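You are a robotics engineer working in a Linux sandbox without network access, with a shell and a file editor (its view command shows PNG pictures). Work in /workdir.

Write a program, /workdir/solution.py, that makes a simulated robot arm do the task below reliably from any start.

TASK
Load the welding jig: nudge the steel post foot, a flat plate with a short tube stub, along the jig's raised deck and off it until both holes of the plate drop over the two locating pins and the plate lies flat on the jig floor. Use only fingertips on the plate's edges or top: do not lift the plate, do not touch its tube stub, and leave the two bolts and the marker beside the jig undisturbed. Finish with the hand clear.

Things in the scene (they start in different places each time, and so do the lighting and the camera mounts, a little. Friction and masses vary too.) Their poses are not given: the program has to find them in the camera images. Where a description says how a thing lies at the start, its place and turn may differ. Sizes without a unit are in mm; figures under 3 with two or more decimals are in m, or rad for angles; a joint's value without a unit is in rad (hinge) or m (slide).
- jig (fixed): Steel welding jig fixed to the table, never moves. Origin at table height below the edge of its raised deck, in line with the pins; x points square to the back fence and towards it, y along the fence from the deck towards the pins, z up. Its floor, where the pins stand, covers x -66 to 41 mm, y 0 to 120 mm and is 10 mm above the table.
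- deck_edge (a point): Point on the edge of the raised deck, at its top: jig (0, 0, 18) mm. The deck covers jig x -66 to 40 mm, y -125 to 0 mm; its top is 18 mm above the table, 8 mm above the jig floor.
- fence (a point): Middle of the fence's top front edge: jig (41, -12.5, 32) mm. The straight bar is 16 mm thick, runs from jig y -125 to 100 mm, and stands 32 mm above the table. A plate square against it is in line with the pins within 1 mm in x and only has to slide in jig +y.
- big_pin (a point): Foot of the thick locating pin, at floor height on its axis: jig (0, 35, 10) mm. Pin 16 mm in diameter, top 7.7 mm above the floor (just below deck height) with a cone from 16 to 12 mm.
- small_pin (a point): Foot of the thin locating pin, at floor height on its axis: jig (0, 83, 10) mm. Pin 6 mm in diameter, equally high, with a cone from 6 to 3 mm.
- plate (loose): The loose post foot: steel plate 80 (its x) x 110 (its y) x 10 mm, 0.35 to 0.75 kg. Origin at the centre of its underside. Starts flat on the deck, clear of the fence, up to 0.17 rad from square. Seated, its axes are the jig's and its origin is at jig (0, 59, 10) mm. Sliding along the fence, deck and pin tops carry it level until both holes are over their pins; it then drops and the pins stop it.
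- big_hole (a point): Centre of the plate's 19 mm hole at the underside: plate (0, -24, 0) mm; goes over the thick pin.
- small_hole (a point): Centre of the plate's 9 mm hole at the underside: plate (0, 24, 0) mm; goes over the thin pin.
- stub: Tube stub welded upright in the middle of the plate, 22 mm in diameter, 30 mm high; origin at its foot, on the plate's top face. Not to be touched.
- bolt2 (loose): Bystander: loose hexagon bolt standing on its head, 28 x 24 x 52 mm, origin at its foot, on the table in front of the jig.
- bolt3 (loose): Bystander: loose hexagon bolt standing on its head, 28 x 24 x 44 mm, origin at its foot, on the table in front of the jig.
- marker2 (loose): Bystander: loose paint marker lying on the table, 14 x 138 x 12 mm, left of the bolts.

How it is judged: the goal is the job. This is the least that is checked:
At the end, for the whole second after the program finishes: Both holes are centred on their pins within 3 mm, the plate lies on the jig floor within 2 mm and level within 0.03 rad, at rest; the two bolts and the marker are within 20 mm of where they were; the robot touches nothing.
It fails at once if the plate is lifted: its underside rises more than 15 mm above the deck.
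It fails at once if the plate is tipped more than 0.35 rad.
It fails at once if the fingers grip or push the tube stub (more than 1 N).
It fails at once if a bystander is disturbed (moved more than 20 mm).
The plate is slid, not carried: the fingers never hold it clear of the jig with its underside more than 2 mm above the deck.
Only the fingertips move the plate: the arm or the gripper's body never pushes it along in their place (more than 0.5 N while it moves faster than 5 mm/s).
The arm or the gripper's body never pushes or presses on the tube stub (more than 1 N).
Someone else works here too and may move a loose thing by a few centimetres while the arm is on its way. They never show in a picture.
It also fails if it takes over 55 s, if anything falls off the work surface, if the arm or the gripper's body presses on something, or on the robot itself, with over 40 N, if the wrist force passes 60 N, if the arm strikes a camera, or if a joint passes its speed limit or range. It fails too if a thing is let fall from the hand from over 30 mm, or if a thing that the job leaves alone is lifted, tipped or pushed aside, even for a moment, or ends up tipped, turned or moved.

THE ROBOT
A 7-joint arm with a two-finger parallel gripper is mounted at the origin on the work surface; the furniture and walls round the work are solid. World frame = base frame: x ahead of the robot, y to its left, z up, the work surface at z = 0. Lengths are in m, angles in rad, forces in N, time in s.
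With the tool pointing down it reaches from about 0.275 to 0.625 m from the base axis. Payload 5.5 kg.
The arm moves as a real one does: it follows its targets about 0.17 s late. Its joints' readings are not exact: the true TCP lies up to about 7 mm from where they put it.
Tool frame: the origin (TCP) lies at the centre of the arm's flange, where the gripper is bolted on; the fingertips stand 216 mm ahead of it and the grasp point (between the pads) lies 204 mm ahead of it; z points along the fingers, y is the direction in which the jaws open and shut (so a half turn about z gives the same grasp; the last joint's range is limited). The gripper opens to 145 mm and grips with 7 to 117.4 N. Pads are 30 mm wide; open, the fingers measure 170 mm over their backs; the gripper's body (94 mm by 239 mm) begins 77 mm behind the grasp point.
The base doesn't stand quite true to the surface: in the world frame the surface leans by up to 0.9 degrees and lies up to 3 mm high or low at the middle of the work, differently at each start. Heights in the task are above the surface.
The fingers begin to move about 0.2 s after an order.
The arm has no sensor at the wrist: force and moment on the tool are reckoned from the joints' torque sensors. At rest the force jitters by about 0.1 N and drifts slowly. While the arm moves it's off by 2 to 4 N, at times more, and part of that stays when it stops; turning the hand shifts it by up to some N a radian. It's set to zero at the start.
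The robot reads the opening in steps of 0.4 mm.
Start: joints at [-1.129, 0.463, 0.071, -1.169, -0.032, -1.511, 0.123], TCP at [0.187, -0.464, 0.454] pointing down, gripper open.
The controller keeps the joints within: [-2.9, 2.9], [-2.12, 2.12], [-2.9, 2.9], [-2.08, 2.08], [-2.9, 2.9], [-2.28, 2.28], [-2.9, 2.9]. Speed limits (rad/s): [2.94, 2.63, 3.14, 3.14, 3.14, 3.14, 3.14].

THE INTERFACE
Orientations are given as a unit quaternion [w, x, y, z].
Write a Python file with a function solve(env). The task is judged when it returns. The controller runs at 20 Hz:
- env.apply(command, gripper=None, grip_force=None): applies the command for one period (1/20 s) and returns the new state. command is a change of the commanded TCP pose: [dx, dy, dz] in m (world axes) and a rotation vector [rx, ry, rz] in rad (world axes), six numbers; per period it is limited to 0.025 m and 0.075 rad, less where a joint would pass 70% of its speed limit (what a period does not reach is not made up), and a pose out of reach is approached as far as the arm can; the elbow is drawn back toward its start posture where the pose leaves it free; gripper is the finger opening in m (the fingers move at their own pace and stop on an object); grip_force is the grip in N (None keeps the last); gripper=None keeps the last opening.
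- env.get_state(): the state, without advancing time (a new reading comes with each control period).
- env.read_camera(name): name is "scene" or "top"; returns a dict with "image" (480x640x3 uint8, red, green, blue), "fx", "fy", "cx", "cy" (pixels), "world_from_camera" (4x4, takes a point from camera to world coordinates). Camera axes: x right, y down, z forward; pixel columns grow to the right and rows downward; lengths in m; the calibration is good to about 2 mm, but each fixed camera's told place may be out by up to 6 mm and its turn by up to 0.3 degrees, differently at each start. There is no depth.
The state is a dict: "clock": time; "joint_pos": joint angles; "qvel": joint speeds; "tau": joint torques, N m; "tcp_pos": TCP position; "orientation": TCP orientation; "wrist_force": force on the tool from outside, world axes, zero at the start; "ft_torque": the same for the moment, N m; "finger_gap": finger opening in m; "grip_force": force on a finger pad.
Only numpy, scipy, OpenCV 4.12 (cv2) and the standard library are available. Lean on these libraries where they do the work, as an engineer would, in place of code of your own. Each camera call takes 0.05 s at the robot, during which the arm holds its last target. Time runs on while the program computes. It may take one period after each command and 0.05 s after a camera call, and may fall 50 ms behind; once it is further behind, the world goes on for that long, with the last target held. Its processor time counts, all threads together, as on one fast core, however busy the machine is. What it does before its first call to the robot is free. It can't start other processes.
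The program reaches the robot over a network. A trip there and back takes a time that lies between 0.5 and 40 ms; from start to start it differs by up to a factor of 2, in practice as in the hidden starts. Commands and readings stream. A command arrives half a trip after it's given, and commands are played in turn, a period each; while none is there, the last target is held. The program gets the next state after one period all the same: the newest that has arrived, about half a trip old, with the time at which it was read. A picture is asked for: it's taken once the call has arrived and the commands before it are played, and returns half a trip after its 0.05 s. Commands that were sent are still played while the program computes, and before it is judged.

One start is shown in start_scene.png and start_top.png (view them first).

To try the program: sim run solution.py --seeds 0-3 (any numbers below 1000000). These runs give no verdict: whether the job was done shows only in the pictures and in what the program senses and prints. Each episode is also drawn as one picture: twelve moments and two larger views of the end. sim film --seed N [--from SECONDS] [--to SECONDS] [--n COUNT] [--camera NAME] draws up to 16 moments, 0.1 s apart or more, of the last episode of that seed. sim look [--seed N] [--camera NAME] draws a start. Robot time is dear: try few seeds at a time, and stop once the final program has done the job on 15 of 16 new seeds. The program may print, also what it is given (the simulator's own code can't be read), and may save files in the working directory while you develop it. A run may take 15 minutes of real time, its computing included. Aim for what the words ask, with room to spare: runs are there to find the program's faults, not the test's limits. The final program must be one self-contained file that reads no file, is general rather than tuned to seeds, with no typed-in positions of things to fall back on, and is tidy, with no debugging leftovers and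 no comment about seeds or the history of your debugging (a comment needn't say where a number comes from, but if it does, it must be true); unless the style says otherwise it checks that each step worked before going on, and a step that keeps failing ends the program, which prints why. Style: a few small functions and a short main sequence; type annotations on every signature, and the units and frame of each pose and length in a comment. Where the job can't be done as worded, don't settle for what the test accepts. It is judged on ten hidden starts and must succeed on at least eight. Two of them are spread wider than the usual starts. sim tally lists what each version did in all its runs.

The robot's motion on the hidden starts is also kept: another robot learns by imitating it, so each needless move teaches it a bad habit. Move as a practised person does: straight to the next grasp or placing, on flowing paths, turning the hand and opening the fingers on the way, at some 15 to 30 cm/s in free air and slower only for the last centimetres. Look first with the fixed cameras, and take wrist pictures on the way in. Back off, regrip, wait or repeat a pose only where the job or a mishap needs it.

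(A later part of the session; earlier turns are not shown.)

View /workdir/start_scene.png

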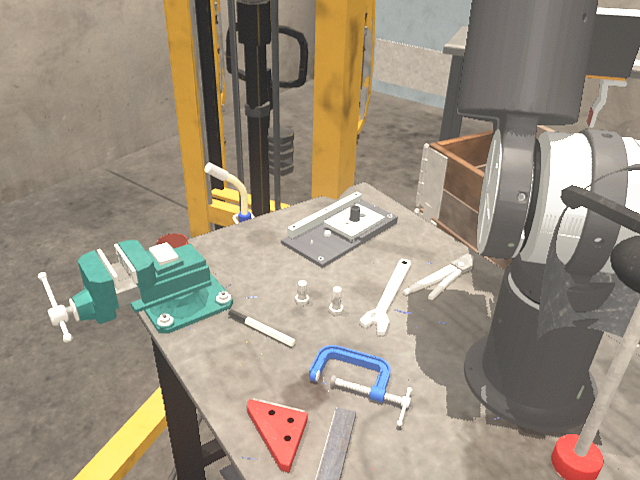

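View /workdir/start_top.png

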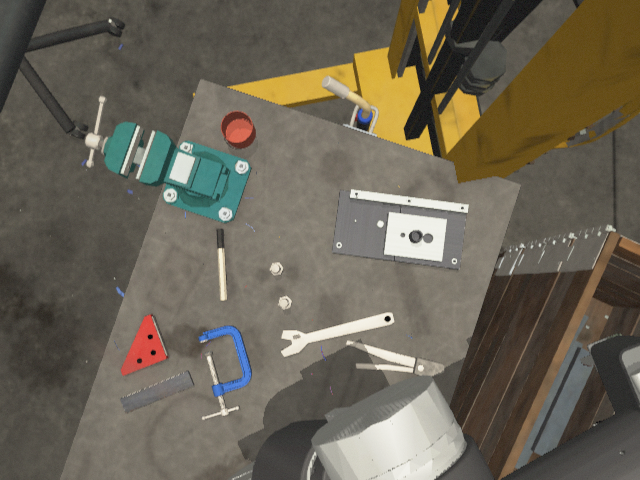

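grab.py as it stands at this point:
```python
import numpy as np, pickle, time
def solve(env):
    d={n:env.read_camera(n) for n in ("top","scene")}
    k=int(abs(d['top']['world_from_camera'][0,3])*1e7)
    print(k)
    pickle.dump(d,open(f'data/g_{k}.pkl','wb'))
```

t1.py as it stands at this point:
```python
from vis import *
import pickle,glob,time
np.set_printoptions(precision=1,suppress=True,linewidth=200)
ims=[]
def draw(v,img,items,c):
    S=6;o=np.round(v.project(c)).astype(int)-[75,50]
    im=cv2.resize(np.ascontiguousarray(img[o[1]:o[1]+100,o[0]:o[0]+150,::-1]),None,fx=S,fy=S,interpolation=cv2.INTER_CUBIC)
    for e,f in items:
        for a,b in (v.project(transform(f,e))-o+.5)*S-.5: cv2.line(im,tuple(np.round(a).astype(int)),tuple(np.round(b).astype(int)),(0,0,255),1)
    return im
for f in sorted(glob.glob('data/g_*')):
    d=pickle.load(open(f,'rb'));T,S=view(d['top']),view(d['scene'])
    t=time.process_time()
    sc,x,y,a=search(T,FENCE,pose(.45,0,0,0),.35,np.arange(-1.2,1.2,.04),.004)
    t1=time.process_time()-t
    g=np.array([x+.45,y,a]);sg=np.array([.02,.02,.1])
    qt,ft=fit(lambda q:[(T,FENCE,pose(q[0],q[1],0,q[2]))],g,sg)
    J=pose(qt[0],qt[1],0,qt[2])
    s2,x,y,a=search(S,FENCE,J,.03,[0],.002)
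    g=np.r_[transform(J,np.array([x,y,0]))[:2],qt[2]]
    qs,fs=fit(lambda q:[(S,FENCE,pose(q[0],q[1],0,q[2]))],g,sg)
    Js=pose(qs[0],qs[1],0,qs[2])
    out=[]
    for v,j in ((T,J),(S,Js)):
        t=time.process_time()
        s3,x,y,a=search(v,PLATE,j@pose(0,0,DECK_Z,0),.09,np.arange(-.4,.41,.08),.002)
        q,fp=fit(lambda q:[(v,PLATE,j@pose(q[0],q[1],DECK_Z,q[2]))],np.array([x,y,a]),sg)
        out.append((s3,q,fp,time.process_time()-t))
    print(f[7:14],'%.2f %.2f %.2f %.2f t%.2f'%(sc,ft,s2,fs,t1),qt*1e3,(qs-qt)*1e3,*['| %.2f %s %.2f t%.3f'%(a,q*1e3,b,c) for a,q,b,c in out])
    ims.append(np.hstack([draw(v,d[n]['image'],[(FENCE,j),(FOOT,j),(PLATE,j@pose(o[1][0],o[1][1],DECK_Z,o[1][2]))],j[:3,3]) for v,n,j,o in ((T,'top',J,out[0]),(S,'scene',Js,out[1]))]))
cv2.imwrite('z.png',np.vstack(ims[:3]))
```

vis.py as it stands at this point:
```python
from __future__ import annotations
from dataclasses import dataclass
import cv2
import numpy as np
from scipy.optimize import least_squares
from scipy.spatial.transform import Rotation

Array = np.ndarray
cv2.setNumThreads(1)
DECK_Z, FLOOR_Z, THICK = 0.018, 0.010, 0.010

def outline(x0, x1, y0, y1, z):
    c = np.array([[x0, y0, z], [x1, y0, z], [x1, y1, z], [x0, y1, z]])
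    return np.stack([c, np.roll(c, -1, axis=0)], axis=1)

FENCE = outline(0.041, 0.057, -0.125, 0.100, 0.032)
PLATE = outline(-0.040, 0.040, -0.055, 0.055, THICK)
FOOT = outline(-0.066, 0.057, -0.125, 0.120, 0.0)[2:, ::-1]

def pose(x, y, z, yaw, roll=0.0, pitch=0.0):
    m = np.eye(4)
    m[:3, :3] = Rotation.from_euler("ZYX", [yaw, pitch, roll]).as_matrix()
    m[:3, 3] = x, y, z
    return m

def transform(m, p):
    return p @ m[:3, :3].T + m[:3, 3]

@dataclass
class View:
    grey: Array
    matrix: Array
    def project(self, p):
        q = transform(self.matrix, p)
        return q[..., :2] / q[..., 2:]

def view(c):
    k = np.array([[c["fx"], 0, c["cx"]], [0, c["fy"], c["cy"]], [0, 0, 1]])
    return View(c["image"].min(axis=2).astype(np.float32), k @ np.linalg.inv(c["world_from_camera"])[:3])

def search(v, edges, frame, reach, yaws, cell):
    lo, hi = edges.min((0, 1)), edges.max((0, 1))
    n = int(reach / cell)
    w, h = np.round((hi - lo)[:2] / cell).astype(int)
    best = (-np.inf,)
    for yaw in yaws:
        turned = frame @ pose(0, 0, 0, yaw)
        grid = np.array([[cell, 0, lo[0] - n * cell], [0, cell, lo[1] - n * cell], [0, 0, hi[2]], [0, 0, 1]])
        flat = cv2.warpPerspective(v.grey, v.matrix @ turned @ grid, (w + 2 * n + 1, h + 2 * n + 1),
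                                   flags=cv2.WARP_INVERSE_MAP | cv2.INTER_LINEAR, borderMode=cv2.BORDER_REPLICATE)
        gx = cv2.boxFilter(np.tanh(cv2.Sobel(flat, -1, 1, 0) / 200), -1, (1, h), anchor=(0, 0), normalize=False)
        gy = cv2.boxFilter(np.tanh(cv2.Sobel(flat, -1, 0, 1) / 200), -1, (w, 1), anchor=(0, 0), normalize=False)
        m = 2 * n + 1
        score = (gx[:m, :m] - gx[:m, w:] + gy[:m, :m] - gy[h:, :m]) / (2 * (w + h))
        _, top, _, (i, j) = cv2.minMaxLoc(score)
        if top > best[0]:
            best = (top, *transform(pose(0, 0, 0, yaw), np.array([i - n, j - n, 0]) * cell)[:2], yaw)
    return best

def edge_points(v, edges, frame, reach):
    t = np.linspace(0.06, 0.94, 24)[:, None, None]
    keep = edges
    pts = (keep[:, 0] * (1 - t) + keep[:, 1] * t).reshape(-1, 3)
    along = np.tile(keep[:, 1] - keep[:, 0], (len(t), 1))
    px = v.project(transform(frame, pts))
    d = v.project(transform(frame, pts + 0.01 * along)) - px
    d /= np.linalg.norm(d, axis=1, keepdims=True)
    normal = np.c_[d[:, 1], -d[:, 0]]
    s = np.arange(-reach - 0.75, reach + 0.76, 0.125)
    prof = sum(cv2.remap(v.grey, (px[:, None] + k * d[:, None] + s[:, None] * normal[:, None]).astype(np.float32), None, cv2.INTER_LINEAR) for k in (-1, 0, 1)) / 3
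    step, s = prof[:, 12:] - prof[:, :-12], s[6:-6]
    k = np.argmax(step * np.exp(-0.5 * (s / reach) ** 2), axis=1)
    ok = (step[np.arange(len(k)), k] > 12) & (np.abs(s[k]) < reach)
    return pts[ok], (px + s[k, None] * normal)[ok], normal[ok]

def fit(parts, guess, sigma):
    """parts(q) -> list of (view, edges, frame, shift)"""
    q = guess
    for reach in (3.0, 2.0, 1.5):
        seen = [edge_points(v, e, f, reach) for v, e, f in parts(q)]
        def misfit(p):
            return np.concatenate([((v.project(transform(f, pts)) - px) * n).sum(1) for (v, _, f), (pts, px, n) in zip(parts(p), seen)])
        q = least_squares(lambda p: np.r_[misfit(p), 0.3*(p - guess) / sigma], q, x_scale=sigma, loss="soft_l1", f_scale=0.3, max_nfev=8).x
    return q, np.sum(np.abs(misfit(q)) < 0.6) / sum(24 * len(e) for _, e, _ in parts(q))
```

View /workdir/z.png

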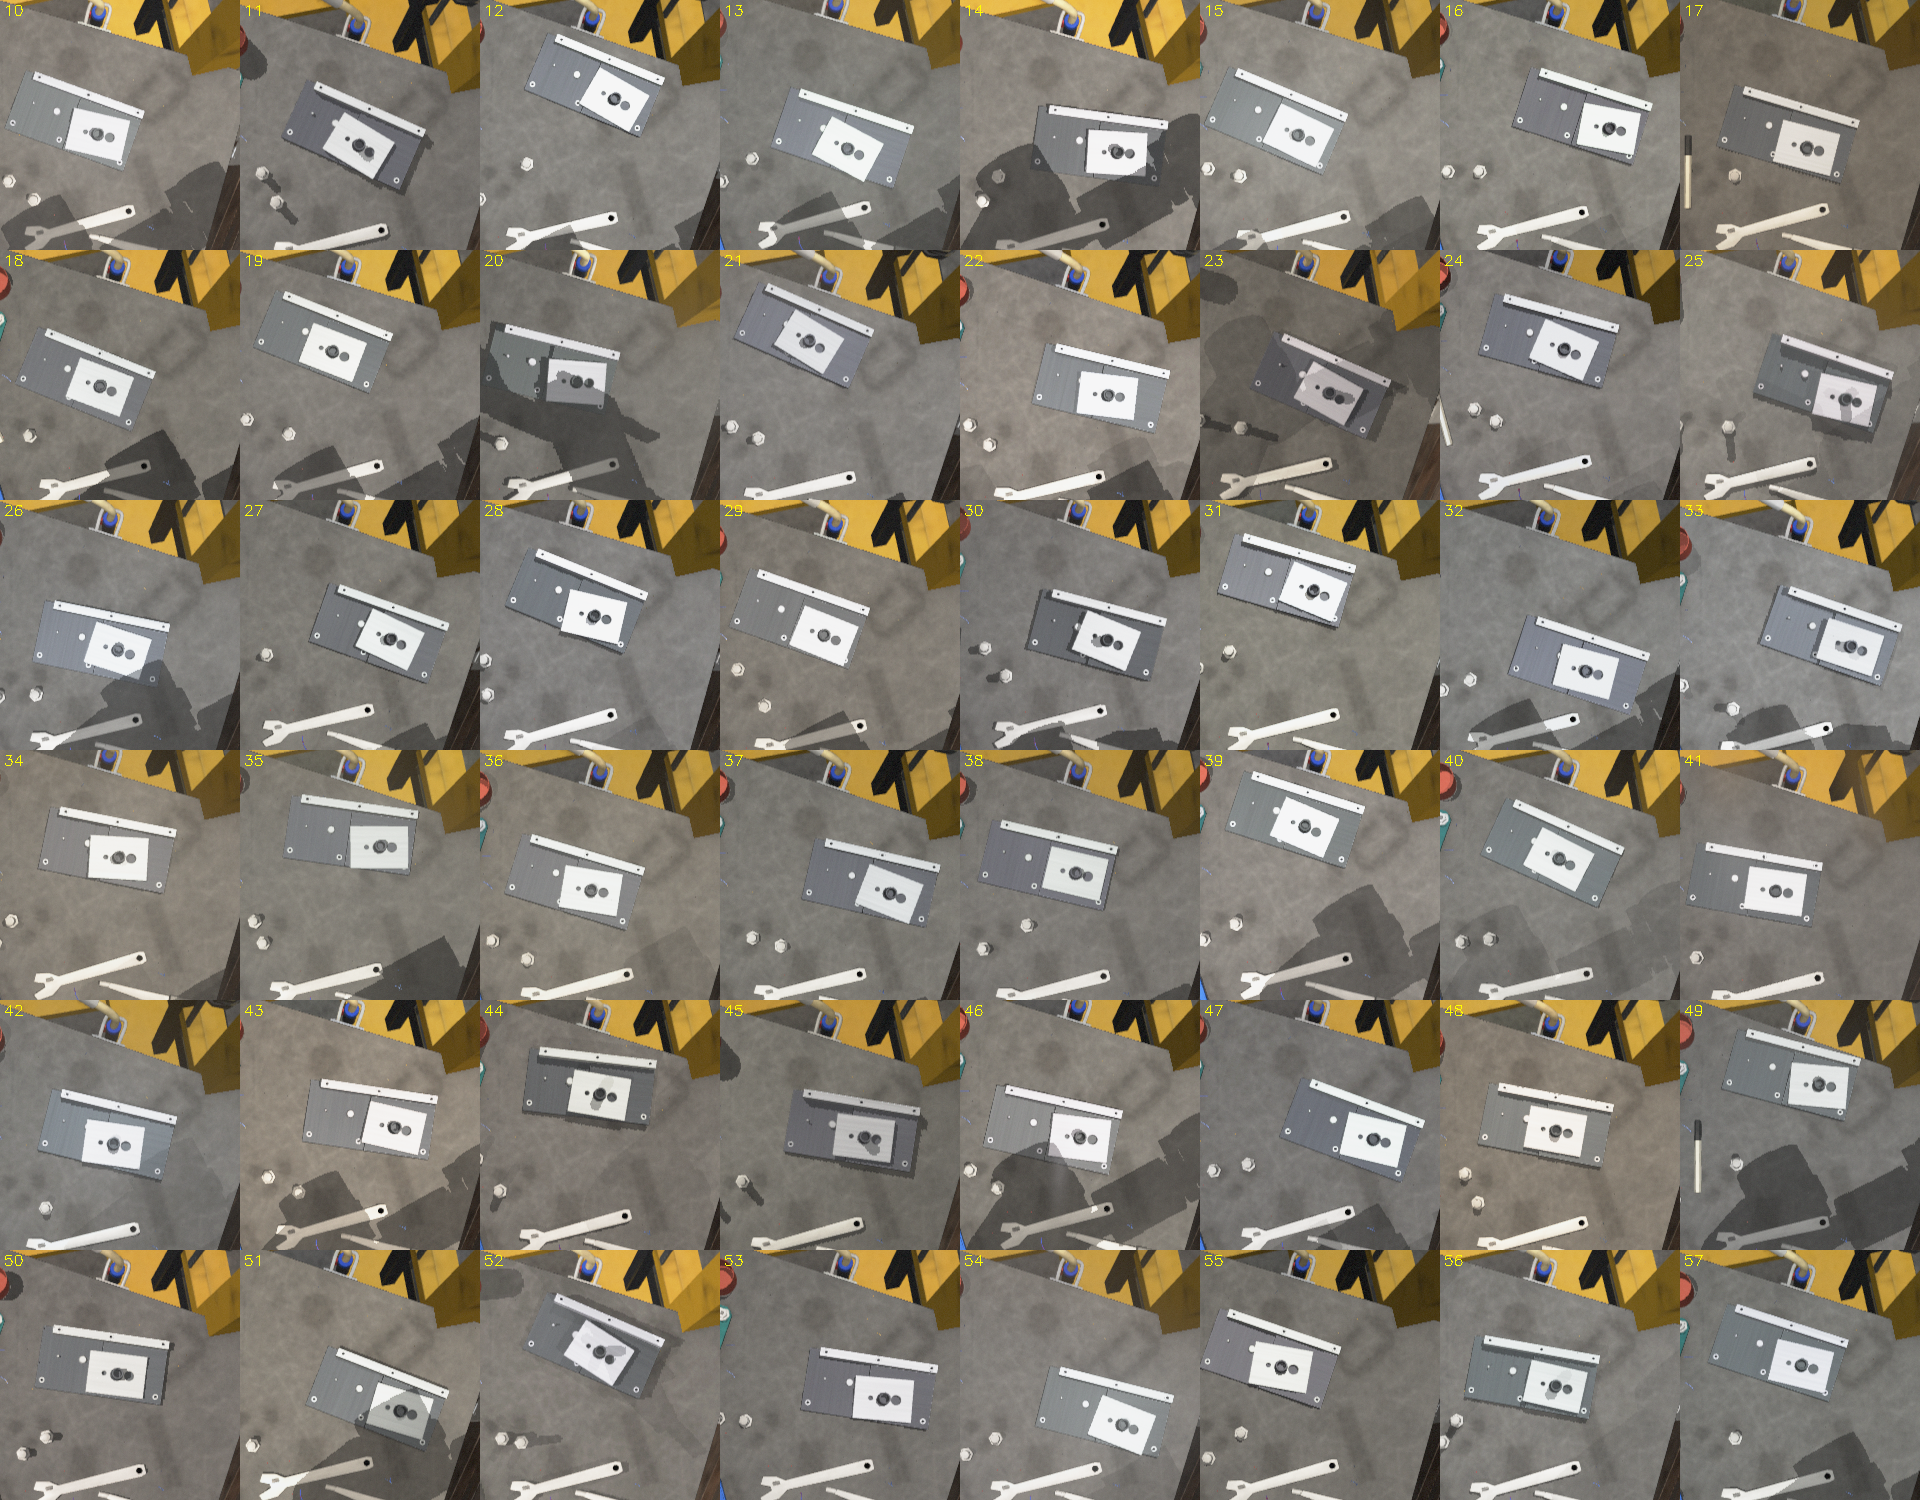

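```bash
cd /workdir; sim run grab.py --seeds 12,16,20,23,25,35,45,49,51,52 | grep -v peaks | tr -d '\n'; echo
cat > t3.py <<'E'
from vis import *
import pickle,glob,time
np.set_printoptions(precision=1,suppress=True,linewidth=200)
exec(open('t1.py').read().split('ims=[]')[1].split('for f in sorted')[0])
ims=[]
for f in sorted(glob.glob('data/g_*')):
    d=pickle.load(open(f,'rb'));T,S=view(d['top']),view(d['scene'])
    t=time.process_time()
    sc,x,y,a=search(T,FENCE,pose(.45,0,0,0),.35,np.arange(-1.2,1.2,.04),.004)
    g=np.array([x+.45,y,a]);sg=np.array([.02,.02,.1])
    qt,ft=fit(lambda q:[(T,FENCE,pose(q[0],q[1],0,q[2]))],g,sg)
    J=pose(qt[0],qt[1],0,qt[2])
    s3,x,y,a=search(T,PLATE,J@pose(0,0,DECK_Z,0),.09,np.arange(-.4,.41,.08),.002)
    qp,fp=fit(lambda q:[(T,PLATE,J@pose(q[0],q[1],DECK_Z,q[2]))],np.array([x,y,a]),sg)
    P=pose(qp[0],qp[1],DECK_Z,qp[2])
    E=np.concatenate([FENCE,transform(P,PLATE)]);E2=np.concatenate([E,FOOT])
    s2,x,y,a=search(S,FENCE,J,.04,[0],.002)
    def parts(q):
        j=J@pose(*q[:6]);return [(T,E,j@pose(*q[6:9],0)),(S,E2,j@pose(*q[9:12],0))]
    sig=np.array([.05,.05,.002,.05,.008,.008]+[.004]*6)
    q,ff=fit(parts,np.zeros(12),sig,np.r_[np.zeros(9),x,y,0])
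    Js=parts(q)[1][2]
    s3,x,y,a=search(S,PLATE,Js@pose(0,-.03,DECK_Z,0),.05,np.arange(-.4,.41,.08),.002)
    q2,fp2=fit(lambda q:[(S,PLATE,Js@pose(q[0],q[1],DECK_Z,q[2]))],np.array([x,y-.03,a]),sg)
    mast=transform(np.linalg.inv(J),np.array([[.567,-.273,0],[.655,-.257,0]]))[:,:2]*1e3
    print(f[7:14],'%.2f %.2f %.2f %.2f t%.2f'%(sc,ft,s2,ff,time.process_time()-t),qt*1e3,(q*1e3).round().astype(int),qp*1e3,(q2-qp)*1e3,'%.2f %.2f'%(s3,fp2),mast.ravel().round())
    ims.append(draw(S,d['scene']['image'],[(E2,Js)],J[:3,3]))
cv2.imwrite('z.png',cv2.resize(np.vstack([np.hstack(ims[k:k+4]) for k in range(0,20,4)]),None,fx=.55,fy=.55,interpolation=cv2.INTER_AREA))
E
sed -i 's/def fit(parts, guess, sigma):/def fit(parts, guess, sigma, start=None):/; s/    q = guess$/    q = guess if start is None else start/; s/0.3\*(p - guess)/(p - guess)/' vis.py
python3 - <<'E'
s=open('/workdir/vis.py').read()
s=s.replace("""q = least_squares(lambda p: np.r_[misfit(p), (p - guess) / sigma], q, x_scale=sigma, loss="soft_l1", f_scale=0.3, max_nfev=8).x""",
"""def cost(p):
            r = misfit(p) / 0.5
            return np.r_[r / (1 + r * r) ** 0.25, (p - guess) / sigma]
        q = least_squares(cost, q, x_scale=sigma, max_nfev=6).x""")
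open('/workdir/vis.py','w').write(s)
E
python3 t3.py
```

View /workdir/z.png

```text
seed 12: ran (1.44 s)  printed:    3424684seed 16: ran (1.44 s)  printed:    3522101seed 20: ran (1.44 s)  printed:    3692620seed 23: ran (1.44 s)  printed:    3511553seed 25: ran (1.43 s)  printed:    3728106seed 35: ran (1.45 s)  printed:    3730840seed 45: ran (1.45 s)  printed:    3709252seed 49: ran (1.43 s)  printed:    3574249seed 51: ran (1.45 s)  printed:    3482427seed 52: ran (1.45 s)  printed:    370935910 run
3424684 0.98 1.00 0.79 0.94 t0.11 [ 567.9  -92.5 -370.5] [  0  -2   1  -1 -10 -14   0   2   0   0  -2   4] [ -19.1  -50.5 -131.3] [-0.4  0.4 -4.2] 0.65 0.77 [  64. -169.  141. -122.]
3482427 0.98 1.00 0.76 0.97 t0.10 [ 429.8 -149.7 -354. ] [ 0 -3 -1 -1 -7 -3  0  3 -2  0 -2 -2] [-12.9 -50.9  77.2] [ 0.4  0.4 -5.7] 0.67 0.94 [171. -68. 248. -23.]
3511553 0.96 1.00 0.76 0.86 t0.10 [ 462.6 -124.4 -390.6] [-5  2  1 -1 -8  3  5 -2  0 -5  2  5] [-15.  -24.5 -97.9] [-0.1  0.1 -5.3] 0.53 0.73 [153. -98. 228. -49.]
3519530 0.97 1.00 0.61 0.88 t0.12 [ 543.3  -86.2 -339.9] [ 3  2 -1  0 -3  5 -2 -2 -5  2  2  1] [ -22.5  -43.9 -157. ] [-1.4  0.2  0.9] 0.68 0.79 [  85. -168.  162. -124.]
3522101 0.98 1.00 0.71 0.93 t0.12 [ 494.  -142.5 -313.9] [-1  5  0 -1 -8 -7  1 -5  2 -1  5 -2] [-15.3 -59.3 119.4] [ 0.3  0.5 -9.2] 0.65 0.90 [ 110. -102.  189.  -59.]
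3559109 0.98 1.00 0.71 0.97 t0.12 [ 541.3  -95.5 -245.3] [  1   3   0  -1  -2 -15   0  -3  -1   0   3   0] [ -22.7  -41.8 -116. ] [-0.9  0.2 -9.6] 0.70 0.83 [  68. -166.  150. -129.]
3574249 0.98 1.00 0.80 0.94 t0.12 [ 592.5  -68.7 -238.8] [ 1  3 -1  0  0  2  0 -3 -4  0  3 -2] [-14.5 -59.7 170. ] [ -0.6  -0.4 -13.4] 0.57 0.71 [  24. -205.  105. -168.]
3575653 0.98 1.00 0.68 0.94 t0.11 [ 469.5  -53.  -394.7] [-3  1 -2  1  6  5  3  0  1 -3  0 -7] [ -15.6  -29.6 -152.4] [ -0.5   0.3 -16.3] 0.62 0.79 [ 175. -166.  250. -117.]
3576299 0.98 1.00 0.61 0.94 t0.11 [ 452.8 -140.6 -185. ] [  3   1   1  -1 -13  -1  -3  -1  -1   3   1   3] [-11.8 -43.8 -43. ] [ -1.    0.4 -17.3] 0.52 0.71 [ 137. -109.  220.  -77.]
3631167 0.97 1.00 0.91 0.89 t0.11 [ 592.5  -42.5 -187.8] [-6  0 -1  1 -4  1  6  0 -3 -6  0 -1] [-13.7 -21.4 141.6] [ 0.7 -0.2 -6.7] 0.70 0.84 [  18. -231.  101. -199.]
3667406 0.97 1.00 0.59 0.92 t0.10 [ 455.7 -108.7 -351.2] [-4  0 -1  0  8 -4  4  0 -4 -4  0 -2] [-19.6 -23.5 109.6] [ -0.5   0.1 -16.9] 0.69 0.81 [ 161. -116.  238.  -71.]
3692620 0.97 1.00 0.51 0.75 t0.09 [ 493.2  -27.4 -259.5] [  0   0   1  -2 -16 -11   0  -1   1   0   0   3] [-18.6 -56.7 164.5] [-12.1   9.1  -4.7] 0.42 0.51 [ 134. -218.  215. -180.]
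3709252 0.92 1.00 0.85 0.85 t0.11 [ 494.5 -133.2 -176.4] [-5  5  1  2 -7  8  5 -5  0 -5  5  3] [-17.1 -27.7  29.8] [  0.3  -0.8 -11.6] 0.64 0.71 [  96. -125.  180.  -94.]
3709359 0.97 1.00 0.56 0.78 t0.10 [ 547.4 -101.3 -418.4] [-5  3  0 -1 -5 10  5 -3 -1 -5  3  2] [ -16.   -19.5 -164.7] [-15.2   3.1 -33.5] 0.56 0.56 [  88. -149.  162.  -99.]
3728106 0.96 1.00 0.86 0.93 t0.10 [ 462.1 -160.  -305.8] [-2 -2 -1 -1 -9  5  2  2 -2 -2 -2 -1] [-23.8 -51.9  97.2] [  0.2   0.1 -11.1] 0.80 0.96 [134. -76. 213. -34.]
3730840 0.95 1.00 0.83 0.98 t0.10 [ 565.4  -84.8 -136.7] [ 1 -5  0 -1 -3  1 -1  5 -2  1 -5  2] [-22.4 -60.5 144.7] [ -0.3   0.1 -18.4] 0.72 0.95 [  27. -186.  112. -158.]
3741926 0.97 1.00 0.63 0.94 t0.09 [ 504.   -36.4 -304.4] [ 0  3  1 -1 -4  4  0 -4 -1  0  4  5] [-10.1 -33.4 -58.6] [ 0.2 -0.  -7.2] 0.62 0.86 [ 131. -207.  210. -165.]
3755345 0.96 1.00 0.67 0.93 t0.10 [ 562.1  -31.  -420.3] [-4 -3  0  1  2  6  3  3  2 -3 -3 -1] [-12.6 -21.6  80.2] [ -0.7  -0.3 -10.3] 0.62 0.79 [ 103. -219.  177. -168.]
3891063 0.98 1.00 0.67 0.96 t0.10 [ 468.   -39.1 -399.1] [  2   1   0   1 -13   9  -2  -1  -4   2   1   5] [ -15.3  -44.  -112.8] [-0.5 -0.2 -0.7] 0.68 0.78 [ 182. -177.  257. -128.]
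3918439 0.95 0.90 0.90 0.97 t0.09 [ 571.3  -69.7 -136.2] [ 1  1 -1  1  4 14  0 -1 -5  0  1  1] [-19.1 -42.  -28.9] [ 0.4 -0.2 -6.7] 0.68 0.94 [  23. -202.  108. -174.]
```

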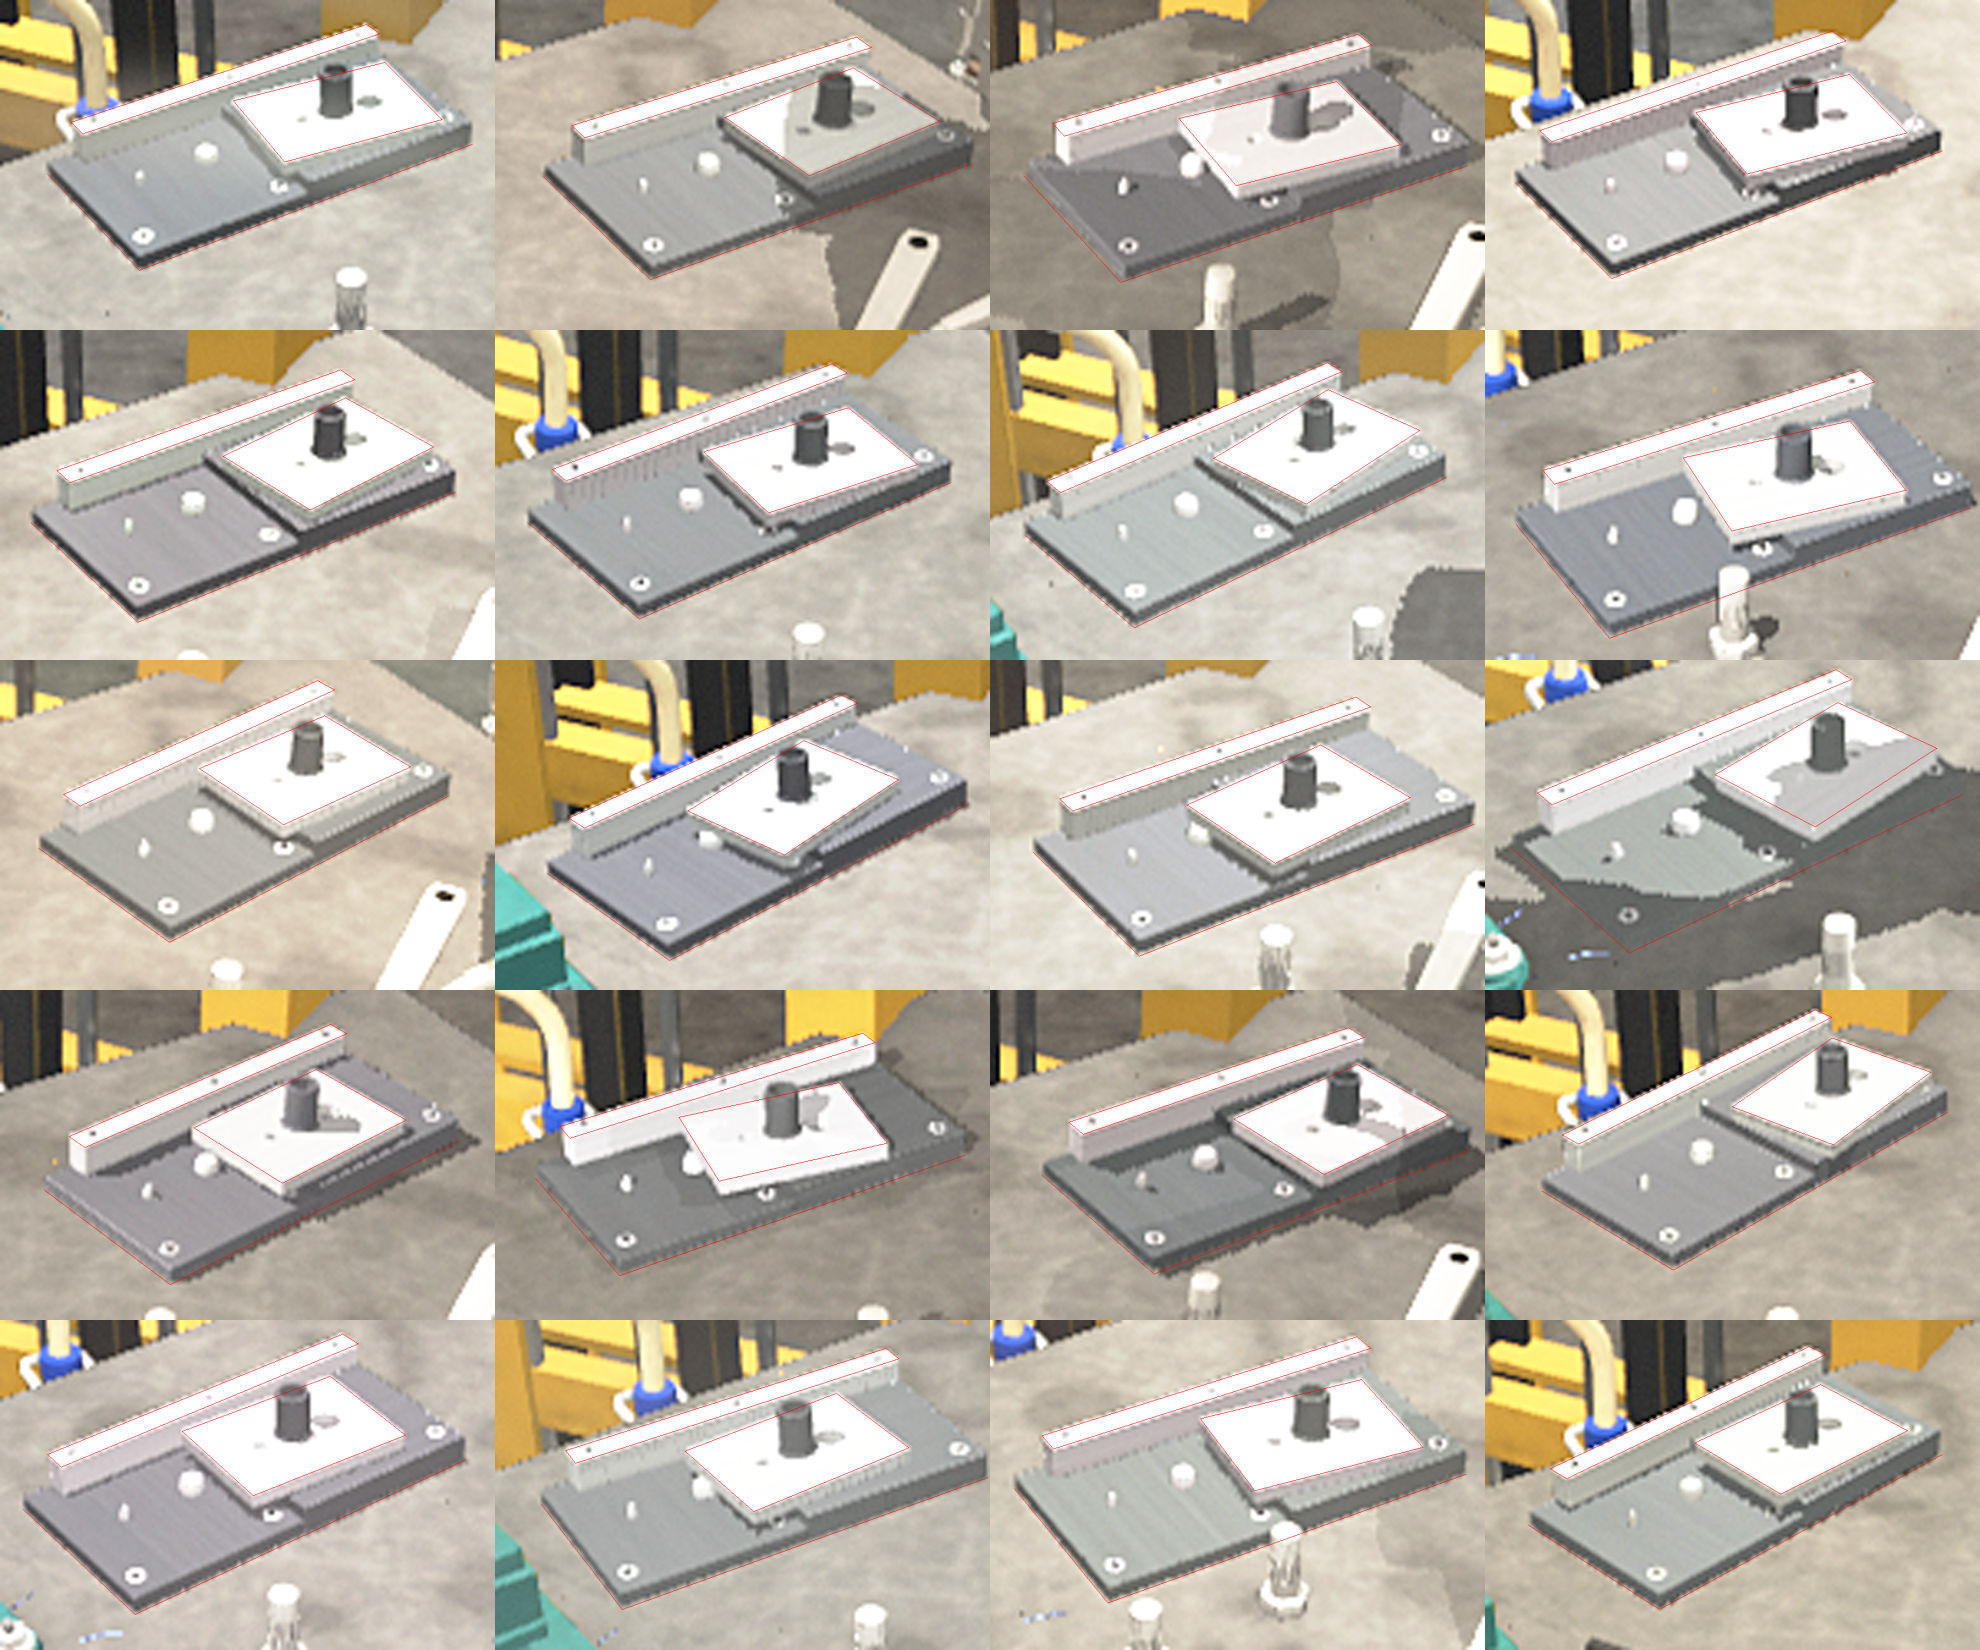

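```bash
cd /workdir; cat > solution.py <<'E'
"""Load the welding jig: nudge the post foot to the fence and along it onto the pins.

Lengths are in m, angles in rad, forces in N. A frame is a 4x4 matrix. A plate pose is
(x, y, yaw) in the jig frame. An edge is a pair of points; seen by the camera, its left
side is the brighter one.
"""
from __future__ import annotations

from dataclasses import dataclass
from typing import Any, Callable, Iterator

import cv2
import numpy as np
from scipy.interpolate import BPoly
from scipy.optimize import least_squares
from scipy.spatial.transform import Rotation

Array = np.ndarray
cv2.setNumThreads(1)

PERIOD = 0.05  # s

# Jig frame, m.
DECK_Z, FLOOR_Z, FENCE_X = 0.018, 0.010, 0.041
SEAT = np.array([0.0, 0.059])
# Plate frame, m.
HALF_X, HALF_Y, THICK, STUB_RADIUS, STUB_HEIGHT = 0.040, 0.055, 0.010, 0.011, 0.030
# Tool frame, m: the corner of the closed fingertips that does the pushing.
TIP = np.array([-0.015, -0.0125, 0.216])
# Jig frame: the hand is turned and leant forward, which makes TIP its lowest and leading
# point and keeps the wide gripper body out of the space behind the fence's end.
POSTURE = Rotation.from_euler("ZYX", [-np.pi / 2 + 0.45, -0.26, np.pi])


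class Failure(Exception):
    """A step that cannot be completed."""


# ---------------------------------------------------------------- geometry

def frame(x: float, y: float, z: float, yaw: float = 0.0, pitch: float = 0.0, roll: float = 0.0) -> Array:
    """Frame from a position (m) and angles (rad) in its parent frame."""
    matrix = np.eye(4)
    matrix[:3, :3] = Rotation.from_euler("ZYX", [yaw, pitch, roll]).as_matrix()
    matrix[:3, 3] = x, y, z
    return matrix


def transform(matrix: Array, points: Array) -> Array:
    """Points (m) of a frame, given in its parent."""
    return points @ matrix[:3, :3].T + matrix[:3, 3]


def outline(x0: float, x1: float, y0: float, y1: float, z: float) -> Array:
    """Edges of a bright level rectangle (m), in the order -y, +x, +y, -x side."""
    corners = np.array([[x0, y0, z], [x1, y0, z], [x1, y1, z], [x0, y1, z]])
    return np.stack([corners, np.roll(corners, -1, axis=0)], axis=1)


def on_deck(plate: Array) -> Array:
    """Jig-from-plate frame of a plate pose at deck height."""
    return frame(plate[0], plate[1], DECK_Z, plate[2])


FENCE_TOP = outline(FENCE_X, 0.057, -0.125, 0.100, 0.032)  # jig frame
JIG_FOOT = outline(-0.066, 0.057, -0.125, 0.120, 0.0)[2:, ::-1]  # jig frame, dark on the table
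PLATE_TOP = outline(-HALF_X, HALF_X, -HALF_Y, HALF_Y, THICK)  # plate frame
PLATE_FOOT = outline(-HALF_X, HALF_X, -HALF_Y, HALF_Y, 0.0)[2:]  # plate frame


# ---------------------------------------------------------------- vision

@dataclass
class View:
    """A grey picture and the 3x4 matrix that takes points (m) of some frame to its pixels."""
    grey: Array
    matrix: Array

    def project(self, points: Array) -> Array:
        rays = transform(self.matrix, points)
        return rays[..., :2] / rays[..., 2:]

    def within(self, child: Array) -> View:
        """The same picture, for points given in a child frame."""
        return View(self.grey, self.matrix @ child)


Parts = list[tuple[View, Array]]  # each a view and edges in that view's frame


def take_view(env: Any, name: str) -> View:
    """A new picture, for points in the world frame."""
    shot = env.read_camera(name)
    lens = np.array([[shot["fx"], 0, shot["cx"]], [0, shot["fy"], shot["cy"]], [0, 0, 1]])
    return View(shot["image"].min(axis=2).astype(np.float32), lens @ np.linalg.inv(shot["world_from_camera"])[:3])


def sample_edges(view: View, edges: Array) -> tuple[Array, Array, Array]:
    """Points along the edges (m, view's frame), their pixels and the normals to the bright side."""
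    counts = np.clip(np.linalg.norm(edges[:, 1] - edges[:, 0], axis=1) / 0.003, 8, 40).astype(int)
    points = np.concatenate([np.linspace(a, b, n + 2)[1:-1] for (a, b), n in zip(edges, counts)])
    along = np.diff(view.project(edges), axis=1)[:, 0]
    normals = along[:, ::-1] * [1, -1] / np.linalg.norm(along, axis=1, keepdims=True)
    return points, view.project(points), np.repeat(normals, counts, axis=0)


def search(view: View, edges: Array, reach: int, yaws: Array) -> Array:
    """Coarse (x, y, yaw) of the edges in the view's frame, within `reach` pixels of its origin."""
    pad = reach + 100
    origin = view.project(np.zeros(3))
    patch = cv2.getRectSubPix(view.grey, (2 * pad + 1, 2 * pad + 1), tuple(origin))
    slope = np.dstack([cv2.Sobel(patch, -1, 1, 0), cv2.Sobel(patch, -1, 0, 1)])
    slope /= np.linalg.norm(slope, axis=2, keepdims=True) + 100
    peaks = []
    for yaw in yaws:
        _, pixels, normals = sample_edges(view.within(frame(0, 0, 0, yaw)), edges)
        corners = np.round(pixels - origin).astype(int) + pad - reach
        score = sum(slope[v:v + 2 * reach + 1, u:u + 2 * reach + 1] @ normal
                    for (u, v), normal in zip(corners, normals.astype(np.float32)))
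        _, best, _, place = cv2.minMaxLoc(score)
        peaks.append((best, place, yaw))
    _, place, yaw = max(peaks)
    x, y, w = np.linalg.solve(view.matrix[:, [0, 1, 3]], np.r_[origin + place - reach, 1])
    return np.array([x / w, y / w, yaw])


def match_edges(view: View, edges: Array, reach: float) -> tuple[Array, Array, Array, Array]:
    """Edge points, the pixels where they show (within `reach` pixels), normals, and which show."""
    points, pixels, normals = sample_edges(view, edges)
    offsets = np.arange(-reach - 0.75, reach + 0.76, 0.125)
    probes = pixels[:, None] + offsets[:, None] * normals[:, None]
    profile = cv2.remap(cv2.GaussianBlur(view.grey, (3, 3), 0.6), probes.astype(np.float32), None, cv2.INTER_LINEAR)
    rise, offsets = profile[:, 12:] - profile[:, :-12], offsets[6:-6]
    best = np.argmax(rise * np.exp(-0.5 * (offsets / reach) ** 2), axis=1)
    shows = (rise[np.arange(len(best)), best] > 10) & (np.abs(offsets[best]) < reach)
    return points, pixels + offsets[best, None] * normals, normals, shows


def fit(model: Callable[[Array], Parts], start: Array, prior: Array, spread: Array) -> tuple[Array, float]:
    """Model parameters that put its edges on the pictures', and the share of edge points that agree."""
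    def misfit(values: Array) -> Array:
        return np.concatenate([((view.project(points) - pixels) * normals).sum(axis=1)[shows]
                               for (view, _), (points, pixels, normals, shows) in zip(model(values), matches)])

    def cost(values: Array) -> Array:
        errors = misfit(values) / 0.5
        return np.r_[errors / (1 + errors ** 2) ** 0.25, (values - prior) / spread]

    for reach in (2.5, 2.0, 1.5):
        matches = [match_edges(view, edges, reach) for view, edges in model(start)]
        start = least_squares(cost, start, x_scale=spread, max_nfev=5).x
    return start, np.sum(np.abs(misfit(start)) < 0.8) / sum(len(match[0]) for match in matches)


def plate_edges(view: View) -> Array:
    """Plate edges (plate frame) seen by an oblique view whose frame is about square with the plate."""
    eye = np.linalg.solve(view.matrix[:, :3], -view.matrix[:, 3])
    bearing = np.arctan2(eye[1], eye[0]) + np.array([1, 1 / 3, -1 / 3, -1]) * np.pi / 2
    rim = np.c_[STUB_RADIUS * np.cos(bearing), STUB_RADIUS * np.sin(bearing), np.full(4, THICK)]
    up = np.array([0, 0, STUB_HEIGHT])
    stub = np.vstack([rim[0] + up, rim, rim[-1] + up])
    return np.concatenate([PLATE_TOP, PLATE_FOOT, np.stack([stub[:-1], stub[1:]], axis=1)])


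def find_plate(view: View, edges: Array, near: Array, reach: int) -> tuple[Array, float]:
    """Plate pose in a jig-frame view, within `reach` pixels of the pose `near`, and the fit's quality."""
    guess = search(view.within(frame(*near[:2], DECK_Z)), edges, reach, np.arange(-0.4, 0.41, 0.08))
    guess[:2] += near[:2]
    return fit(lambda pose: [(view.within(on_deck(pose)), edges)], guess, guess, np.array([0.01, 0.01, 0.1]))


def survey(env: Any) -> tuple[Array, Array, Array]:
    """World-from-jig frame, the same as the scene camera alone has it, and the plate pose.

    The jig's place and lean are fitted to both cameras, each with a shift of its own for
    the error in its calibration.
    """
    top, scene = take_view(env, "top"), take_view(env, "scene")
    middle = frame(0.45, 0, 0)  # world frame: middle of the arm's reach
    rough = middle @ frame(*np.insert(search(top.within(middle), FENCE_TOP, 130, np.arange(-1.0, 1.0, 0.04)), 2, 0))
    plate, quality = find_plate(top.within(rough), PLATE_TOP, np.array([0, -0.04]), 40)
    if quality < 0.6:
        raise Failure("the top camera shows no plate on the jig")
    shift = search(scene.within(rough), np.concatenate([FENCE_TOP, JIG_FOOT]), 12, np.zeros(1))
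    oblique = plate_edges(scene.within(rough @ on_deck(plate)))

    def model(values: Array) -> Parts:
        jig = rough @ frame(*values[:6])
        above, aside = top.within(jig @ frame(*values[6:9])), scene.within(jig @ frame(*values[9:12]))
        placed = on_deck(values[12:])
        return [(above, FENCE_TOP), (above.within(placed), PLATE_TOP),
                (aside, np.concatenate([FENCE_TOP, JIG_FOOT])), (aside.within(placed), oblique)]

    spread = np.r_[0.05, 0.05, 0.002, 0.05, 0.008, 0.008, np.full(6, 0.004), 0.01, 0.01, 0.1]
    values, quality = fit(model, np.r_[np.zeros(9), shift, plate], np.r_[np.zeros(12), plate], spread)
    if quality < 0.5:
        raise Failure("the cameras do not agree on the jig")
    jig = rough @ frame(*values[:6])
    return jig, jig @ frame(*values[9:12]), values[12:]


# ---------------------------------------------------------------- motion

class Robot:
    """Moves the pushing fingertip, and watches the plate, in the jig frame."""

    def __init__(self, env: Any) -> None:
        self.env = env
        self.jig, self.jig_in_scene, self.plate = survey(env)
        self.state = env.get_state()
        self.target = self.tip()  # commanded fingertip position, m, jig frame
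        self.turn = self.orientation()  # commanded tool orientation, world frame
        self.speed = 0.0  # commanded fingertip speed, m/s

    def orientation(self) -> Rotation:
        """Measured tool orientation, world frame."""
        return Rotation.from_quat(np.roll(self.state["orientation"], -1))

    def tip(self) -> Array:
        """Measured fingertip position, m, jig frame."""
        return transform(np.linalg.inv(self.jig), self.state["tcp_pos"] + self.orientation().apply(TIP))

    def force(self) -> Array:
        """Force on the tool, N, jig axes."""
        return self.state["wrist_force"] @ self.jig[:3, :3]

    def step(self, target: Array, turn: Rotation | None = None) -> None:
        """One period towards a fingertip position (m, jig frame) and tool orientation (world frame)."""
        turn = self.turn if turn is None else turn
        shift = self.jig[:3, :3] @ (target - self.target) - turn.apply(TIP) + self.turn.apply(TIP)
        self.state = self.env.apply(np.r_[shift, (turn * self.turn.inv()).as_rotvec()], gripper=0.0, grip_force=40.0)
        self.target, self.turn = target, turn

    def curve(self, controls: list[Array], cruise: float, final: float, accel: float = 0.5) -> Iterator[tuple[Array, float]]:
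        """Positions, a period apart, and shares done of a Bezier curve (m, jig frame; m/s; m/s^2)."""
        points = BPoly(np.array([self.target, *controls])[:, None], [0, 1])(np.linspace(0, 1, 100))
        arc = np.r_[0, np.cumsum(np.linalg.norm(np.diff(points, axis=0), axis=1))]
        done = 0.0
        while done < arc[-1]:
            braking = np.sqrt(final ** 2 + 2 * accel * max(arc[-1] - done - self.speed * PERIOD, 0))
            self.speed = max(min(cruise, self.speed + accel * PERIOD, braking), 0.004)
            done += self.speed * PERIOD
            yield np.array([np.interp(done, arc, axis) for axis in points.T]), min(done / arc[-1], 1.0)

    def glide(self, controls: list[Array], cruise: float, final: float, accel: float = 0.5, limit: float = 15.0) -> bool:
        """Follow a curve; on meeting more than `limit` N, give way and return False."""
        unloaded = self.force()
        for point, _ in self.curve(controls, cruise, final, accel):
            self.step(point)
            load = self.force() - unloaded
            if np.linalg.norm(load) > limit:
                self.give_way(load)
                return False
        return True

    def give_way(self, load: Array) -> None:
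        """Take the load (N, jig axes) off the fingertip at once."""
        self.step(self.tip() + 0.003 * load / np.linalg.norm(load))
        self.speed = 0.0

    def view(self) -> View:
        """A new scene picture, for points in the jig frame."""
        view = take_view(self.env, "scene").within(self.jig_in_scene)
        self.state = self.env.get_state()
        return view

    def look(self, near: Array, reach: int) -> Array:
        """Update the plate pose, looking within `reach` pixels of the pose `near`."""
        view = self.view()
        plate, quality = find_plate(view, plate_edges(view.within(on_deck(near))), near, reach)
        print("look", round(self.state["clock"], 2), np.round(plate * 1e3, 1), round(quality, 2), "tip in plate", np.round(1e3 * transform(np.linalg.inv(on_deck(plate)), self.tip()), 1))
        self.plate = plate
        return plate

    def by_plate(self, x: float, y: float, z: float) -> Array:
        """Jig-frame position of a plate-frame point (m)."""
        return transform(on_deck(self.plate), np.array([x, y, z]))


# ---------------------------------------------------------------- the job

X, Y, Z = np.eye(3)
FEEL_AT = (-0.018, -0.039)
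PUSH_X = -0.022


def approach(robot: Robot) -> None:
    hover = robot.by_plate(*FEEL_AT, THICK + STUB_HEIGHT + 0.015)
    start = robot.turn
    swing = (Rotation.from_matrix(robot.jig[:3, :3]) * POSTURE * start.inv()).as_rotvec()
    side = hover - 0.12 * X
    side[2] = robot.target[2]
    for point, share in robot.curve([side, hover + 0.05 * Z - 0.02 * X, hover], 0.28, 0.08):
        share = min(share / 0.8, 1.0)
        robot.step(point, Rotation.from_rotvec(swing * share ** 2 * (3 - 2 * share)) * start)


def feel_top(robot: Robot) -> float:
    robot.look(robot.plate, 30)
    above = robot.by_plate(*FEEL_AT, THICK + 0.010)
    robot.glide([above + 0.02 * Z, above], 0.08, 0.005, 0.15)
    robot.look(robot.plate, 30)
    forces = [robot.force()[2]]
    while robot.target[2] > DECK_Z:
        robot.step(robot.target - 0.005 * PERIOD * Z)
        if robot.force()[2] - np.median(forces[-8:]) > 5:
            height = robot.tip()[2]
            robot.give_way(Z)
            print("top error", round((height - DECK_Z - THICK) * 1e3, 1))
            return height
        forces.append(robot.force()[2])
    raise Failure("no top")


def gap(plate: Array) -> float:
    return FENCE_X - transform(on_deck(plate), np.array([HALF_X, -HALF_Y, 0]))[0]


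def solve(env: Any) -> None:
    robot = Robot(env)
    print(np.round(robot.jig[:3, 3], 3), np.round(robot.plate * 1e3, 1))
    approach(robot)
    top = feel_top(robot)
    level = np.array([1, 1, 0])
    z = (top - 0.006) * Z
    behind = robot.by_plate(PUSH_X, -HALF_Y - 0.015, 0) * level + z
    robot.glide([behind + 0.012 * Z, behind + 0.012 * Z, behind], 0.08, 0.02, 0.3)
    print(robot.glide([robot.by_plate(PUSH_X, -HALF_Y + 0.018, 0) * level + z], 0.035, 0.035))
    robot.look(robot.plate, 15)
    for k in range(12):
        left = SEAT[1] - robot.plate[1] - (robot.target - robot.tip())[1]
        side = max(gap(robot.plate) - (robot.target - robot.tip())[0], 0) + 0.001
        run = min(left, 0.012)
        ok = robot.glide([robot.target + [min(side, run * 0.8), run, 0]], 0.03 if left > 0.02 else 0.015, 0.03)
        print(ok, np.round(robot.force(), 1), round(gap(robot.plate) * 1e3, 1))
        if left <= 0.012 or not ok:
            break
        robot.look(robot.plate, 12)
    for k in range(8):
        robot.step(robot.target)
    robot.look(robot.plate, 12)
    robot.glide([robot.target - 0.01 * Y, robot.target - 0.02 * Y + 0.06 * Z], 0.15, 0.0)
    robot.look(robot.plate, 12)
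E
cat > devwrap.py <<'E'

import pickle as _pk
_solve = solve
class _Env:
    def __init__(s, e): s.e=e; s.log=[]; s.pics=[]; s.key=None
    def apply(s,*a,**k):
        st=s.e.apply(*a,**k); s.log.append((a[0],st)); return st
    def get_state(s): return s.e.get_state()
    def read_camera(s,n):
        c=s.e.read_camera(n)
        if s.key is None: s.key=int(abs(c['world_from_camera'][0,3])*1e7); print('key',s.key)
        s.pics.append((n,c,s.e.get_state())); return c
def solve(env):
    e=_Env(env)
    try: _solve(e)
    finally:
        e.read_camera('scene')
        _pk.dump((e.log,e.pics),open(f'data/r_{e.key}.pkl','wb'))
E
cat > t4.py <<'E'
from solution import *
import pickle,glob,time
np.set_printoptions(precision=1,suppress=True,linewidth=200)
class Env:
    def __init__(s,d): s.d=d
    def read_camera(s,n): return s.d[n]
# mast footprint and crate rim, world frame
from matplotlib.path import Path
E
cat > t4.py <<'E'
from solution import *
import pickle,glob,time
np.set_printoptions(precision=1,suppress=True,linewidth=200)
class Env:
    def __init__(s,d): s.d=d
    def read_camera(s,n): return s.d[n]
for f in sorted(glob.glob('data/g_*')):
    e=Env(pickle.load(open(f,'rb')));t=time.process_time()
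    J,Js,p=survey(e);t1=time.process_time()
    v=take_view(e,'scene').within(Js);near=p+[.02,-.025,0]
    p2,q=find_plate(v,plate_edges(v.within(on_deck(near))),near,30)
    print(f[7:14],'%.2f %.3f'%(t1-t,time.process_time()-t1),J[:3,3]*1e3,J[2,:2]*1e3,p*1e3,(p2-p)*1e3,round(q,2))
print(POSTURE.as_matrix()*10)
E
python3 t4.py
```

```text
3424684 0.43 0.146 [566.8 -95.    1.5] [16.9 -9.2] [ -18.9  -50.5 -134.3] [ -0.3   0.  -12.3] 0.77
3482427 0.57 0.145 [ 428.8 -153.    -0.6] [ 2.8 -4.7] [-12.6 -50.6  76.4] [ 0.2  0.1 -3.9] 0.97
3511553 0.47 0.038 [ 459.1 -131.5    0.5] [ 8.4 -1.1] [-14.8 -17.6 -97.1] [-0.   0.2  2.8] 0.87
3519530 0.42 0.146 [547.2 -85.2  -0.5] [12.8  2.7] [ -22.9  -44.1 -157.8] [-0.4 -0.  -0.8] 0.8
3522101 0.55 0.131 [ 494.1 -137.1    1.1] [10.6 -5.5] [-14.8 -58.4 122.7] [0.1 0.2 4.6] 0.74
3559109 0.64 0.174 [542.9 -92.6   0.2] [20.6  0.7] [ -22.7  -41.6 -118.3] [-0.4  0.2 -0.8] 0.92
3574249 0.56 0.142 [594.1 -66.8  -1.2] [1.9 1.5] [-14.6 -59.5 172.1] [ 0.2 -0.1 22. ] 0.73
3575653 0.62 0.161 [466.1 -51.1  -1.3] [-2.9 11.8] [ -15.8  -29.  -157.4] [-0.1  0.  -4.3] 0.97
3576299 0.55 0.156 [ 455.9 -140.8    1.1] [  4.9 -10.5] [-11.7 -43.4 -43.5] [-0.2  0.2 -4.8] 0.97
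3631167 0.56 0.141 [586.  -41.7   0.2] [ 2.7 -3.3] [-13.1 -21.  146.5] [0.6 0.  9.7] 0.88
3667406 0.59 0.172 [ 452.4 -108.2   -1. ] [ 6.5 11.1] [-19.8 -23.3 109.2] [ 1.3  0.1 45.3] 0.74
3692620 0.47 0.040 [494.3 -22.1   1.5] [23.7  3.6] [-18.2 -56.6 164. ] [  1.3 -10.3   2. ] 0.7
3709252 0.44 0.186 [ 490.9 -127.9    1. ] [-0.9 -5.2] [-16.6 -27.7  26.9] [ 0.2 -0.1 -0.5] 0.84
3709359 0.34 0.039 [543.6 -95.9   0.9] [-1.8  1. ] [ -15.8  -19.6 -166.5] [ 0.  -0.1 -4.5] 0.71
3728106 0.41 0.158 [ 459.3 -162.    -0.5] [-3.  -6.2] [-23.8 -51.5  93.6] [ 0.1  0.  -5.4] 0.97
3730840 0.61 0.158 [565.9 -90.4   0.2] [1.  0.1] [-22.6 -60.  140.5] [ -0.3   0.4 -12.9] 0.83
3741926 0.57 0.159 [505.  -33.6   1.6] [-1.2 -2.5] [ -9.7 -33.3 -57.7] [ 0.4  0.  -1.1] 0.96
3755345 0.55 0.142 [557.1 -32.6   0.5] [-5.4  4.6] [-12.5 -21.7  79.1] [-0.2 -0.  -3.3] 0.9
3891063 0.52 0.155 [470.5 -40.    0.7] [ -4.5 -11.9] [ -15.4  -44.3 -114.2] [-0.1 -0.2 -3.4] 0.74
3918439 0.55 0.143 [572.  -69.3  -0.7] [-9.4  5.7] [-19.3 -41.9 -32.4] [  0.4  -0.  -10. ] 0.79
[[ 4.2 -9.   1.1]
 [-8.7 -4.3 -2.3]
 [ 2.6  0.  -9.7]]
```

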